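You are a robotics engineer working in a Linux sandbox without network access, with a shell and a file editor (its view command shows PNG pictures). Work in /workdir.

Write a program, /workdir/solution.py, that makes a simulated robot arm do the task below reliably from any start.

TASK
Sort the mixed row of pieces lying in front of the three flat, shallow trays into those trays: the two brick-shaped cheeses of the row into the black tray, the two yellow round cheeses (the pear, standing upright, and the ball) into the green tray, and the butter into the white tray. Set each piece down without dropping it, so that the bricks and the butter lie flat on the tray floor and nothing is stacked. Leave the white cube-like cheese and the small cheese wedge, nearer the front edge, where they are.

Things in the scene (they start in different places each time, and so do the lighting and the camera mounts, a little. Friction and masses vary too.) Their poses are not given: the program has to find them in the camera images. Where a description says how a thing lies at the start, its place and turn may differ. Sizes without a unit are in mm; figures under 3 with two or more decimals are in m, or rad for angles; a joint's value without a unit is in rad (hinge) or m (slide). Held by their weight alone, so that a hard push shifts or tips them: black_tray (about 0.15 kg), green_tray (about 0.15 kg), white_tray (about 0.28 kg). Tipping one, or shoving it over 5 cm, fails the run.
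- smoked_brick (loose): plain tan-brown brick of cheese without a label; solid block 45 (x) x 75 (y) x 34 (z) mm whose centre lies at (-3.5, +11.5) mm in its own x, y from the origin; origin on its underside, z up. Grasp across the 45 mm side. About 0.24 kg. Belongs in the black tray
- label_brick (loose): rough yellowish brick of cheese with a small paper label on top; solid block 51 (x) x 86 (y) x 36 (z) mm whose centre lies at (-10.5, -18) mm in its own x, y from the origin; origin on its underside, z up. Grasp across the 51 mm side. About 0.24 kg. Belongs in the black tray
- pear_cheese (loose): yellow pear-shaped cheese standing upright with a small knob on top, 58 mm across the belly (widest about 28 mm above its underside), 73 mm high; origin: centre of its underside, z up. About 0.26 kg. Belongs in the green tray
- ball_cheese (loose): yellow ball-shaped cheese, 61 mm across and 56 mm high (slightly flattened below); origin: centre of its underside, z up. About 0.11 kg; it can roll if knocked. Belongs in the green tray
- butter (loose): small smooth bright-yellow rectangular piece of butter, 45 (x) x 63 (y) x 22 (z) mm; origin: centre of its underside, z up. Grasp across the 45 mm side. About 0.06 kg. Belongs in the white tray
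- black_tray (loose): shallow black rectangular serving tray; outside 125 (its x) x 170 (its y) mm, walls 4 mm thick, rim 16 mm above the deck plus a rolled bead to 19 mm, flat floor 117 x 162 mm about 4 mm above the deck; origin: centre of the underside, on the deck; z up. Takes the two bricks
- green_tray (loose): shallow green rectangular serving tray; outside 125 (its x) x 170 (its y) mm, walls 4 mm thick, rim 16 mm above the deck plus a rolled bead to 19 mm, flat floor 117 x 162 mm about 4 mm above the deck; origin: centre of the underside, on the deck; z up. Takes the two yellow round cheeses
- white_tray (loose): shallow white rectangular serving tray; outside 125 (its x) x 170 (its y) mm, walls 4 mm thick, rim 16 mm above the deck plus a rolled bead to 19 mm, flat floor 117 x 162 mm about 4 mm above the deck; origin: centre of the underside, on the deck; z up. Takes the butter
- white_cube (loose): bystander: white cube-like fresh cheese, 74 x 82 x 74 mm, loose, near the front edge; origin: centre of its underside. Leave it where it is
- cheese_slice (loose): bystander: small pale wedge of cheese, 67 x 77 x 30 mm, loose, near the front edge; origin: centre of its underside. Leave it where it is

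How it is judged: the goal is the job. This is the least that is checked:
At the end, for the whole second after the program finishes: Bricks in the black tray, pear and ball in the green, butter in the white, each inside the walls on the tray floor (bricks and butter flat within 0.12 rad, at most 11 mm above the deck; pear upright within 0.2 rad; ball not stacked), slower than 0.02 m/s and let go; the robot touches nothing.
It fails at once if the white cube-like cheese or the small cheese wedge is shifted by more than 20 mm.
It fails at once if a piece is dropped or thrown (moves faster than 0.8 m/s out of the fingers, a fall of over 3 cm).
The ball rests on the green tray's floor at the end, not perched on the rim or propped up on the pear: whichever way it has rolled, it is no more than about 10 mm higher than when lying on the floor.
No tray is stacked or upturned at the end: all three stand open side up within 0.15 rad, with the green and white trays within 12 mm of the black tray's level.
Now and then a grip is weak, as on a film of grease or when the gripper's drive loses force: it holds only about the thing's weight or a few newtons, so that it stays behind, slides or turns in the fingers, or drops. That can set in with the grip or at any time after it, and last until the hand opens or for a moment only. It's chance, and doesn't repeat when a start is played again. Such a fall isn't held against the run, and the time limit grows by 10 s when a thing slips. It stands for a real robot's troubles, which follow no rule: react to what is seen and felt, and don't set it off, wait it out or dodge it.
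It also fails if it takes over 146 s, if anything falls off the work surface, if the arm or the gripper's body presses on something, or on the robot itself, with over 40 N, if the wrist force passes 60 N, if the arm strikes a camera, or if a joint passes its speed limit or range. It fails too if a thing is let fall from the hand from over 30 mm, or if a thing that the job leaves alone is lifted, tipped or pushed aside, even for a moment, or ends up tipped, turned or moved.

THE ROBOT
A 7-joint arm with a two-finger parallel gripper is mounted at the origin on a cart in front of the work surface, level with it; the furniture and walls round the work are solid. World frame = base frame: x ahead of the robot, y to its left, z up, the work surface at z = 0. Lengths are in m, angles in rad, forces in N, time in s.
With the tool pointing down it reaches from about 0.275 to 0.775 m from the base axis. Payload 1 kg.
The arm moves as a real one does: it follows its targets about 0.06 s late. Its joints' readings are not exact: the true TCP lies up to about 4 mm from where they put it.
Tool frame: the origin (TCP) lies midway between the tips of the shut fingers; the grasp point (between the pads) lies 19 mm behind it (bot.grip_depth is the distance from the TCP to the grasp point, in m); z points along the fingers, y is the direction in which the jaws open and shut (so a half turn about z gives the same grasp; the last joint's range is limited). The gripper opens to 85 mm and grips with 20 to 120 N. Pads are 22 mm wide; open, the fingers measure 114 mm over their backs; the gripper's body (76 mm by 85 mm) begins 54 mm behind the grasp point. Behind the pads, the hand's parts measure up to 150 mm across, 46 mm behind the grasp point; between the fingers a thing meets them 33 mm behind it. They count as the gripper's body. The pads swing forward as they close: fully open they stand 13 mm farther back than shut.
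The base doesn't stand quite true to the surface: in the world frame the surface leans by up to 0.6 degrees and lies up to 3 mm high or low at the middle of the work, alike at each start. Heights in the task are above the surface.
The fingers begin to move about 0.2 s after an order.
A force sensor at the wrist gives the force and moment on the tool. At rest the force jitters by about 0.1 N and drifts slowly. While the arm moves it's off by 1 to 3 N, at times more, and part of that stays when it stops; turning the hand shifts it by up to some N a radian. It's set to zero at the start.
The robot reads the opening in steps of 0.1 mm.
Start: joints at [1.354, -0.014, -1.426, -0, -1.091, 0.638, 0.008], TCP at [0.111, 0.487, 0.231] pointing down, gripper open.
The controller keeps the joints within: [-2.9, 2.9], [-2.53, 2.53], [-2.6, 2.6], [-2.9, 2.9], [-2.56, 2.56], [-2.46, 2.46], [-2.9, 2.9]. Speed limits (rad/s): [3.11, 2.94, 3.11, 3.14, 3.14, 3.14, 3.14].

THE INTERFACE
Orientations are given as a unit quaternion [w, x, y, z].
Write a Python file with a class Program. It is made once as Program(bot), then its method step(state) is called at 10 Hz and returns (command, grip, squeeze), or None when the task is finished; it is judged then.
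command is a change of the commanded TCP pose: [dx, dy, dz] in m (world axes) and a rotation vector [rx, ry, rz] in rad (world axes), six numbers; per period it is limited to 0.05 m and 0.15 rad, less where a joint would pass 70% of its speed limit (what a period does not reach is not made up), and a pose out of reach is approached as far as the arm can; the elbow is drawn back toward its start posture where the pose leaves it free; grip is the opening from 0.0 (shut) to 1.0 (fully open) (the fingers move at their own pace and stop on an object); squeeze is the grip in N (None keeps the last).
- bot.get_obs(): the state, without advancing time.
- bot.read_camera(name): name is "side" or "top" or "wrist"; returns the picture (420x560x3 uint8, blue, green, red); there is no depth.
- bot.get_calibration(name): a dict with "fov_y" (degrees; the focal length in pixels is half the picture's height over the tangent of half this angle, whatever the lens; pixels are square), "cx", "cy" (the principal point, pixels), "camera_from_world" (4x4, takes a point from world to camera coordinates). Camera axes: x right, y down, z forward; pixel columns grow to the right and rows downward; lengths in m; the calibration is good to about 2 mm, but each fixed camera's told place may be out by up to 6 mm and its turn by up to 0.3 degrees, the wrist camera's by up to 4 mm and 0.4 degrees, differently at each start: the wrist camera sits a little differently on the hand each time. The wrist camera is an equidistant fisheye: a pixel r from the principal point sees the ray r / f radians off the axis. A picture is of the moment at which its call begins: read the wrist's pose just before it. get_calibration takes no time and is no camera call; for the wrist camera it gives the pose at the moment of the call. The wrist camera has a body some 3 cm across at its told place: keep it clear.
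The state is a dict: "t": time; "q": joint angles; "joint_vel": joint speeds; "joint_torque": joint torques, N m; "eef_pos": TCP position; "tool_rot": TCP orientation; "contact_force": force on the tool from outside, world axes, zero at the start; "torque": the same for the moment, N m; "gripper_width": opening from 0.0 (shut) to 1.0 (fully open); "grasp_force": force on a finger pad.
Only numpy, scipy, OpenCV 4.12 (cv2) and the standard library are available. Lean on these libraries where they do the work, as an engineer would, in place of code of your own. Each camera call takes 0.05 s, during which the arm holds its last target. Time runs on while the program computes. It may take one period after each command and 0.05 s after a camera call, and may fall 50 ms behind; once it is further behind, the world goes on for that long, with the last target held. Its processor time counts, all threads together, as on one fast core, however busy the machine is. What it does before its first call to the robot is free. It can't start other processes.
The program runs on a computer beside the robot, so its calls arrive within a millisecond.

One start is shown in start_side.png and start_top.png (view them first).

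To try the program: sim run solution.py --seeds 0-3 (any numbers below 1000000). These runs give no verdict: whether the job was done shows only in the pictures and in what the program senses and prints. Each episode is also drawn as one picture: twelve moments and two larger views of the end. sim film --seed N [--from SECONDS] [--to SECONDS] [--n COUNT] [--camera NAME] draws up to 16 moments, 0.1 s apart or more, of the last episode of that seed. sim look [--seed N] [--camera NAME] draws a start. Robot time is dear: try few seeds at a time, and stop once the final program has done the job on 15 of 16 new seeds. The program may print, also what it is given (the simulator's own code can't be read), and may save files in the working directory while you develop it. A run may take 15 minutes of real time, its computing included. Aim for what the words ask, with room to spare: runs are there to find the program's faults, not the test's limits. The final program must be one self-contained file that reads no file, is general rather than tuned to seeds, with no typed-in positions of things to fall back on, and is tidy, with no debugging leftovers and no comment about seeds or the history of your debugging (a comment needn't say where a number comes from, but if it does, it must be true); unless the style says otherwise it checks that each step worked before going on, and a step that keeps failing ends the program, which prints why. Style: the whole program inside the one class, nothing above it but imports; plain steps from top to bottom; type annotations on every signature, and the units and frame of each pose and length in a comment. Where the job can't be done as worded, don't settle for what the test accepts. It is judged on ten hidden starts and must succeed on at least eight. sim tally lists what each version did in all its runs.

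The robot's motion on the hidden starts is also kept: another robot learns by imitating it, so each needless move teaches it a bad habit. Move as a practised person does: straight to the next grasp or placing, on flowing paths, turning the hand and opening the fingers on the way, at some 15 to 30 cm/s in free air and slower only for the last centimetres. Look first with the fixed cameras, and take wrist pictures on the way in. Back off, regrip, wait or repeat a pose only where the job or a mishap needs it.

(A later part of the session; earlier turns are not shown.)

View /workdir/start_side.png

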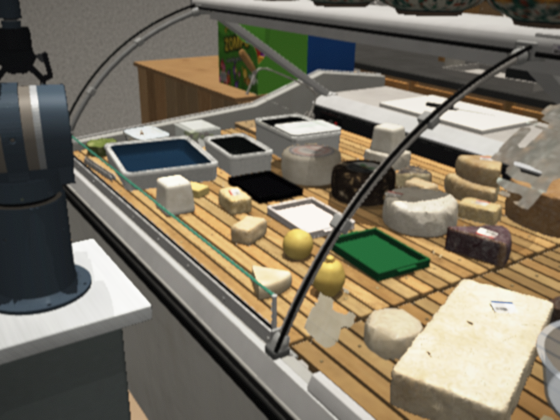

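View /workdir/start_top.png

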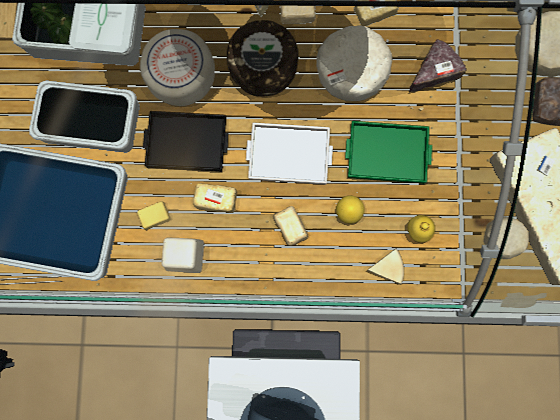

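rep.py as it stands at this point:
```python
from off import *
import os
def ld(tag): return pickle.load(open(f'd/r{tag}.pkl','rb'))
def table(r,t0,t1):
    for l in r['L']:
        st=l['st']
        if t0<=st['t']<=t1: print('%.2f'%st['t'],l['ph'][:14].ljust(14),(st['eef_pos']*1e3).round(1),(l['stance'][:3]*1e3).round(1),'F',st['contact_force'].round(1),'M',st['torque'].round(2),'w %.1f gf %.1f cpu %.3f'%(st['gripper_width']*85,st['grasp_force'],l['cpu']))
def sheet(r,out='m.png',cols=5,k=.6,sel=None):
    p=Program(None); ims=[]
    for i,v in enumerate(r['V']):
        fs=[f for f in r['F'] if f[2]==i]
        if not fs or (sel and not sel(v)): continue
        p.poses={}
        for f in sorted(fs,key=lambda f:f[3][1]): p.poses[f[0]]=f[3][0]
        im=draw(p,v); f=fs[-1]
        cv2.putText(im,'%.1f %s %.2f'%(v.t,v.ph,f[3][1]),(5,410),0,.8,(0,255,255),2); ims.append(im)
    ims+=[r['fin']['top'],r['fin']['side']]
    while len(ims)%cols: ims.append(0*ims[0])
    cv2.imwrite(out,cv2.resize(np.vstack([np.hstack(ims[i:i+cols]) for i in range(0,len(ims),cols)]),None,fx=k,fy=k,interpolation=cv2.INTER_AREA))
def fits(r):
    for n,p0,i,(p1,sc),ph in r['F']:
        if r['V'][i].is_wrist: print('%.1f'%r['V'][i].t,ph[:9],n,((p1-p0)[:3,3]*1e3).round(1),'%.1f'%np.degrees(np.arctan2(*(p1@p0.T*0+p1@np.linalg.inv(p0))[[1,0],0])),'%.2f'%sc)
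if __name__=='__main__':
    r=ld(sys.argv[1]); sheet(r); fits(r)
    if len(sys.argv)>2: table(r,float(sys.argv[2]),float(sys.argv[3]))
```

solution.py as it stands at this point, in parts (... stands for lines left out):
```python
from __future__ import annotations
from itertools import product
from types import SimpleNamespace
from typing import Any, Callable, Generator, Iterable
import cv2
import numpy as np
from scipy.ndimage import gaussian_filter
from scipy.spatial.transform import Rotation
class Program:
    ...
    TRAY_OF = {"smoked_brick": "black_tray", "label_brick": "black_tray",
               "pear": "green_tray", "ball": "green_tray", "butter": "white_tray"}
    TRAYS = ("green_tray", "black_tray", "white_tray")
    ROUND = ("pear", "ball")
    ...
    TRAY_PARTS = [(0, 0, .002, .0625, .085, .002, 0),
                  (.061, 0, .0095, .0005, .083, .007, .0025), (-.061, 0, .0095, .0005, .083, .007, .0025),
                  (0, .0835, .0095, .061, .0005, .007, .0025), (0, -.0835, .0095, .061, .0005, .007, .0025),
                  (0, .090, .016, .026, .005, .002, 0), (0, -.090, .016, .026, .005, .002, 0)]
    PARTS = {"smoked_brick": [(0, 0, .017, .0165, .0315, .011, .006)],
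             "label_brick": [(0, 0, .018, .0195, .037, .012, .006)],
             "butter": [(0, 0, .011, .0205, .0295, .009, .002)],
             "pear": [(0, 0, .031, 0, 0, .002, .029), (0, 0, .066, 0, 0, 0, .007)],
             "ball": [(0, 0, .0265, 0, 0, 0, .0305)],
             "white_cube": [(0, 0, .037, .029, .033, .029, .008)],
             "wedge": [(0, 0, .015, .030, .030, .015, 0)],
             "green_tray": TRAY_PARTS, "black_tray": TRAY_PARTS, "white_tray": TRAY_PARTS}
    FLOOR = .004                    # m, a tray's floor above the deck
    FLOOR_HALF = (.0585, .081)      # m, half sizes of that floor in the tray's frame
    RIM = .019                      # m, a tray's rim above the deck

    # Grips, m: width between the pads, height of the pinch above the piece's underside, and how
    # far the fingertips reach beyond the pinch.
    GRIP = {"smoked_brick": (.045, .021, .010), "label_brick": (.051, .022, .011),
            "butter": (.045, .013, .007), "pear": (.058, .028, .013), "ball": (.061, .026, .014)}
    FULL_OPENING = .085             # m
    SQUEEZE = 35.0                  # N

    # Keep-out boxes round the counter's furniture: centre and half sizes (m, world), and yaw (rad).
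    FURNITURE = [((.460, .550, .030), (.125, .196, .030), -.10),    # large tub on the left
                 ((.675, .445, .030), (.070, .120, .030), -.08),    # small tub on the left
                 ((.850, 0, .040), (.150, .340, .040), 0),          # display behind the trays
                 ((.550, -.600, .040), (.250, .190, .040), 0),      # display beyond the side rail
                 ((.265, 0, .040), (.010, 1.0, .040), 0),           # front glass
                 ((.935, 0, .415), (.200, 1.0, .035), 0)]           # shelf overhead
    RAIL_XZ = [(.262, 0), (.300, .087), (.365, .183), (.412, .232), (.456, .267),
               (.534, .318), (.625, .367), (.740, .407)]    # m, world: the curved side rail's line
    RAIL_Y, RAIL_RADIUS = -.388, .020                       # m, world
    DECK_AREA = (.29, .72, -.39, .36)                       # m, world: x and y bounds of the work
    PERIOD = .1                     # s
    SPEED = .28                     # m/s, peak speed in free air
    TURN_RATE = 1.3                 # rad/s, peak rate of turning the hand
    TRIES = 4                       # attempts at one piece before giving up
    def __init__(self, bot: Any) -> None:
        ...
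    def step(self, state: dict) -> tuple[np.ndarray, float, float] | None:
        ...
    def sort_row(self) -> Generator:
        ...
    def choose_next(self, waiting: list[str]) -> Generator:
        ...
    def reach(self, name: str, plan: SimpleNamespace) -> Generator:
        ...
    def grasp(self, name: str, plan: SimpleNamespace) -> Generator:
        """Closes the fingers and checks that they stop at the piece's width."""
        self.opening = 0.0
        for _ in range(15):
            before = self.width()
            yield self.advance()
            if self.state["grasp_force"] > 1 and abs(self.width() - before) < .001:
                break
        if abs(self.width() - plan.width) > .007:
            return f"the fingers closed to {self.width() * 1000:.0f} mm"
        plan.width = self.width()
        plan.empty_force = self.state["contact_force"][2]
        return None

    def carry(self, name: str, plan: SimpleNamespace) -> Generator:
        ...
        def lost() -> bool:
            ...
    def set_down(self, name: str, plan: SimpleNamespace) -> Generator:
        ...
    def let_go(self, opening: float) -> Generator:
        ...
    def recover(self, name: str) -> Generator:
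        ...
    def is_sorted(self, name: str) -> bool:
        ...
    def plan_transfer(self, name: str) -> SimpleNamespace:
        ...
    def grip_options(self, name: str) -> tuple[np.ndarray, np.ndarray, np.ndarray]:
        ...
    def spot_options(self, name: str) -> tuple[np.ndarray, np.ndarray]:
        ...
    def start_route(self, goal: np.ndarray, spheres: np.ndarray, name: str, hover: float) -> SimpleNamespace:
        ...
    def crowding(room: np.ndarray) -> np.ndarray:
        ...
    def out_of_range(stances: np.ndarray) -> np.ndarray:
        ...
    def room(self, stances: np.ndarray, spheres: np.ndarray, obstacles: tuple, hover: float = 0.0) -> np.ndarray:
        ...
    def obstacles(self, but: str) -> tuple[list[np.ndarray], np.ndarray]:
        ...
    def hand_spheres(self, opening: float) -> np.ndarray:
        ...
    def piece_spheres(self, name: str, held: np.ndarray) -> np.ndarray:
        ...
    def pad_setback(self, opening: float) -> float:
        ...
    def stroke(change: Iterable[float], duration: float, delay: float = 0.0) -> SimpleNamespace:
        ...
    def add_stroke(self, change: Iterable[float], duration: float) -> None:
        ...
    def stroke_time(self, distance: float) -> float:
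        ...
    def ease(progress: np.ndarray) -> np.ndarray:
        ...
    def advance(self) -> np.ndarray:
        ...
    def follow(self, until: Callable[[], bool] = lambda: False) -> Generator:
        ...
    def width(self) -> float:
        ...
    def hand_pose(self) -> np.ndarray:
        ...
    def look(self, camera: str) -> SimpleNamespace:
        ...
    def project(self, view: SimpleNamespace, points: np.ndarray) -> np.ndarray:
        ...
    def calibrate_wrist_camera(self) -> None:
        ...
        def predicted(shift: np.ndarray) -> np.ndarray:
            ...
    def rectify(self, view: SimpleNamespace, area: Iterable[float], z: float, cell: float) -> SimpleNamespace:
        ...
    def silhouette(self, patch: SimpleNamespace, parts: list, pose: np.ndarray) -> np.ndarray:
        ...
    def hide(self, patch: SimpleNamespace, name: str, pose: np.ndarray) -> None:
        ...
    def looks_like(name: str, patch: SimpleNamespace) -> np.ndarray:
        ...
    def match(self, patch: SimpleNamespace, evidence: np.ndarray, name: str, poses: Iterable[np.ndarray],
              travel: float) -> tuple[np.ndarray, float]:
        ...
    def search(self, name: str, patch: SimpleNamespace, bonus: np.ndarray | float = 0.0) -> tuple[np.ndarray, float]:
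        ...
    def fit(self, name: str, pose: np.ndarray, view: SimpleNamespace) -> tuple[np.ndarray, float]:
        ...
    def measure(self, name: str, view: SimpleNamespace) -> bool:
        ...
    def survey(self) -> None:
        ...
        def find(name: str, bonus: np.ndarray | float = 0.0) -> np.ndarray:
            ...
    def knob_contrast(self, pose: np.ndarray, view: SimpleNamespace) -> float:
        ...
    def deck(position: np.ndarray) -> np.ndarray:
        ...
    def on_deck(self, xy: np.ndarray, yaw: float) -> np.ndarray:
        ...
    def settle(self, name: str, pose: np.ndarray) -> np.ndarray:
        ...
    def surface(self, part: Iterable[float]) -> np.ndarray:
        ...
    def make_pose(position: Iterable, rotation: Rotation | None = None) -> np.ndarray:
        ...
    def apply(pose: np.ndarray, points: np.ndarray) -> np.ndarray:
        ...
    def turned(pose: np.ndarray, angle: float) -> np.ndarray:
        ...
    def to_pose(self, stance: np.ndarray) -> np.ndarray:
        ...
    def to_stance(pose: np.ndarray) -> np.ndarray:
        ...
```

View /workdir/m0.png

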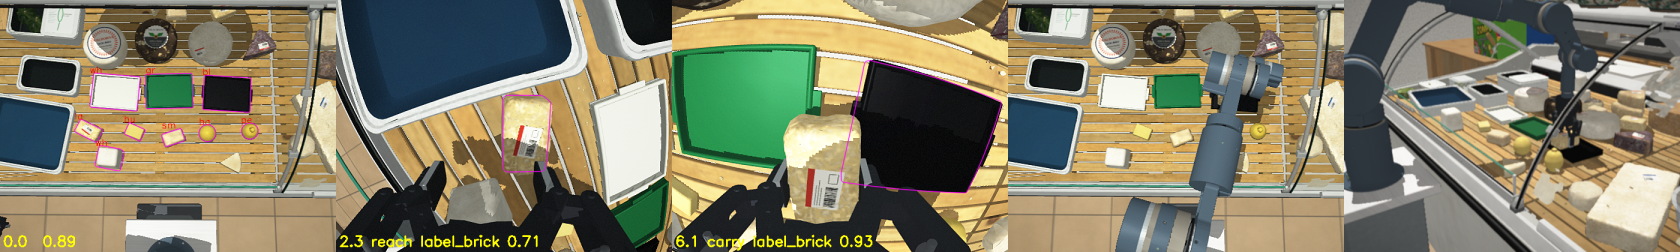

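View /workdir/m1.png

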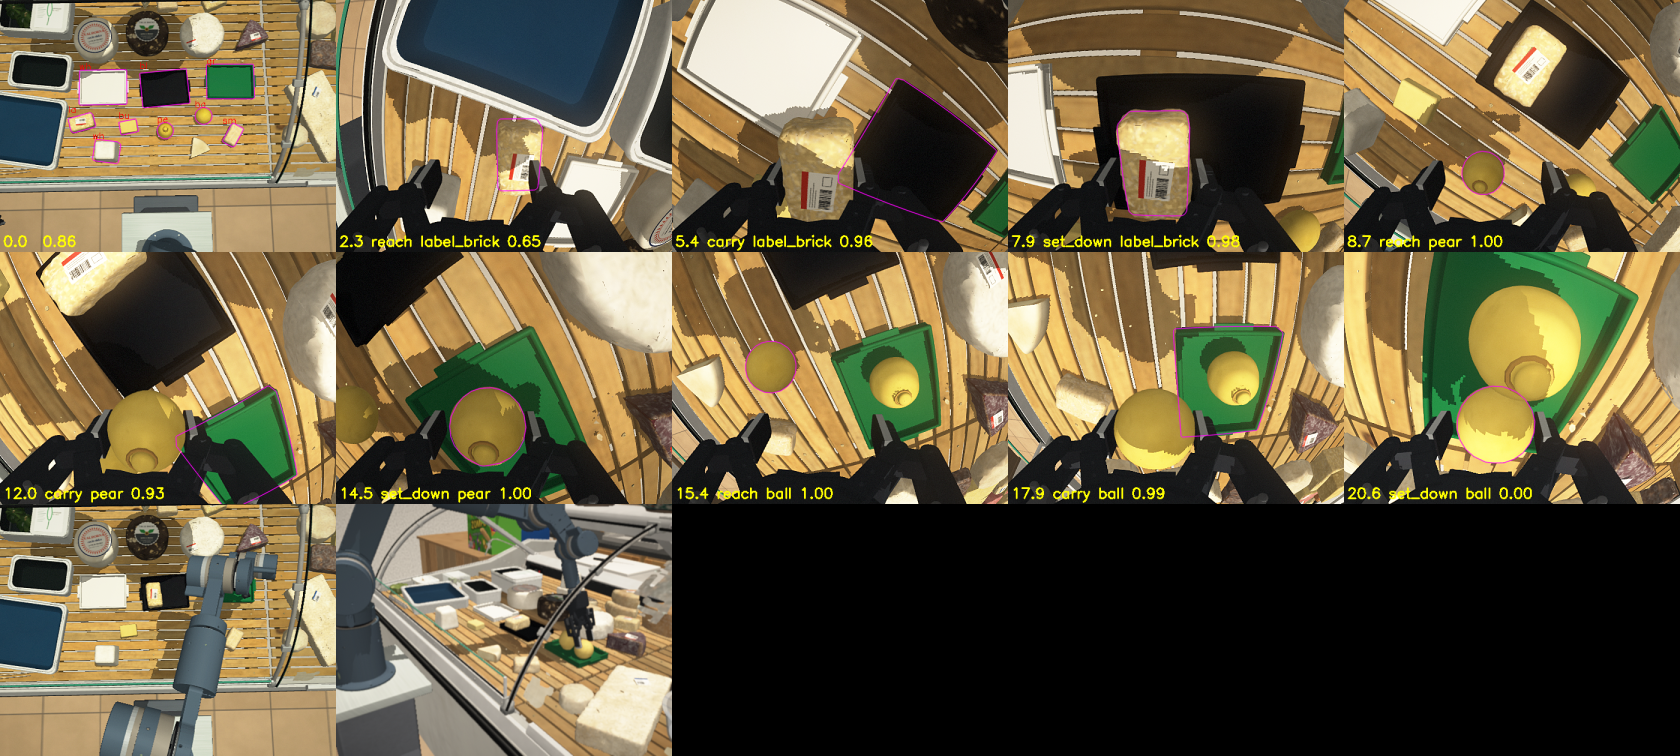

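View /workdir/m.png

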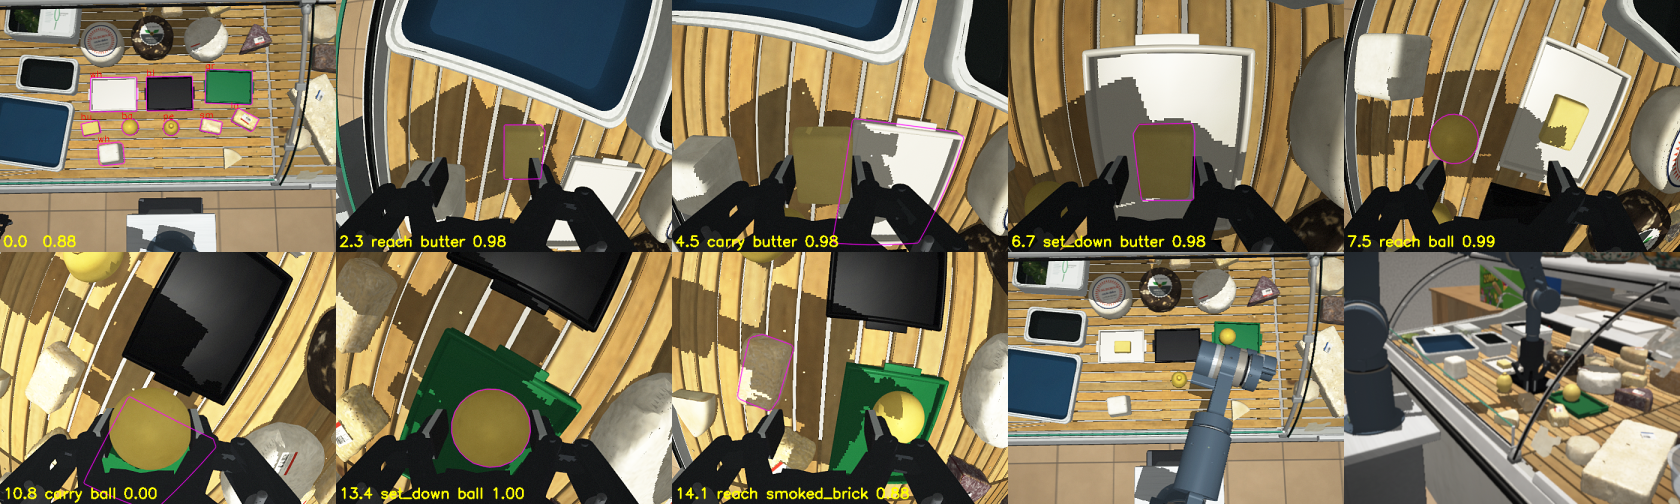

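```bash
cd /workdir; python3 - <<'E'
s=open('solution.py').read()
def rep(a,b):
    global s
    assert s.count(a)==1,a
    s=s.replace(a,b)
rep('''        plan.empty_force = self.state["contact_force"][2]
''','')
rep('''        self.opening = 0.0
''','''        plan.empty_force = self.state["contact_force"][2]
        self.opening = 0.0
''')
rep("SQUEEZE = 35.0","SQUEEZE = 30.0")
open('solution.py','w').write(s)
E
cat > exp.txt <<'E'
B2=Program
class Program(B2):
    def sort_row(s):
        s.survey(); s.calibrate_wrist_camera(); s.stance=s.to_stance(s.hand_pose())
        n='pear'
        for ang in (22,35,50):
            plan=s.plan_transfer(n)
            c=s.poses[n][:3,3]
            plan.pick=np.array([c[0],c[1],c[2]+.0105,np.pi/2,0,0])
            m=(yield from s.reach(n,plan)) or (yield from s.grasp(n,plan))
            if m: print(m); break
            s.add_stroke([0,0,.02,0,0,0],.5); yield from s.follow()
            H=s.to_pose(s.stance); piv=H[:3,3]+[0,0,.0176]
            T=s.make_pose(piv+[-.03*(ang==22),0,0])@s.make_pose([0,0,0],Rotation.from_euler('x',np.radians(ang)))@s.make_pose(-piv)
            s.add_stroke(s.to_stance(T@H)-s.stance,1.1); yield from s.follow()
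            s.add_stroke([0,0,-.012,0,0,0],.5); yield from s.follow()
            for _ in range(20):
                if s.state['contact_force'][2]>plan.empty_force+3: break
                s.add_stroke([0,0,-.001,0,0,0],.1); yield s.advance()
            print(ang,s.state['eef_pos'],s.state['contact_force'],s.state['q'])
            s.look('wrist'); s.look('side')
            yield from s.let_go(.085)
            s.add_stroke([0,0,.08,0,-s.stance[4],-s.stance[5]],1.2); yield from s.follow()
            for _ in range(8): yield s.advance()
            v=s.look('wrist'); s.look('side')
            for _ in range(8): yield s.advance()
            v=s.look('wrist')
            pt=s.rectify(v,(c[0]-.12,c[0]+.12,c[1]-.12,c[1]+.12),.03,.002); s.hide(pt,'ball',s.poses['ball']); s.poses[n],_=s.search(n,pt); print(s.poses[n][:3,3])
E
cat solution.py wrap.txt exp.txt > dev.py; sim run dev.py --seeds 1 | tee o.txt; python3 - <<'E'
from rep import *
import re
r=ld(re.search(r'tag (\d+)',open('o.txt').read())[1]); ims=[]
for v in r['V'][2:]:
    im=v.picture if v.is_wrist else cv2.resize(v.picture[150:330,150:390],(560,420),interpolation=cv2.INTER_CUBIC); ims.append(im)
ims=[im for i,im in enumerate(ims) if i%6]
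while len(ims)%5: ims.append(0*ims[0])
cv2.imwrite('m.png',cv2.resize(np.vstack([np.hstack(ims[i:i+5]) for i in range(0,len(ims),5)]),None,fx=.7,fy=.7,interpolation=cv2.INTER_AREA))
E
```

View /workdir/m.png

```text
seed 1: ran (28.87 s, 0.42 s of it while the program computed)
  peaks (forces smoothed over 0.04 s; joint_speed as a share of its limit): {'wrist_N': 21.65, 'joint_speed': 0.33}
  printed:
    22 [0.41126575 0.0032037  0.01720803] [-0.34340179 -0.48439624  4.01955945] [-0.3593238  -0.01762947 -1.93953341  0.36738149 -1.03395863  0.34119799
     -2.03017038]
    [ 0.39047457 -0.05943025  0.00276228]
    35 [ 0.39437526 -0.05280497  0.0173724 ] [-0.58997408 -2.96130057 11.93867349] [-0.6431892   0.16828498 -1.83328551  0.47940342 -1.05413439  0.48925619
     -2.32722748]
    [ 0.39647457 -0.06743025  0.00273028]
    50 [ 0.39658804 -0.04875805  0.02827209] [ 1.41350092 -0.47881778  3.82611495] [-0.75811808  0.37298611 -1.71370285  0.59827139 -1.06885158  0.64518645
     -2.44993425]
    [ 0.37247457 -0.04543025  0.00281828]
    tag 88686308
seed 1 drawn, picture: /workdir/pics/film_22_1.png
1 run
```

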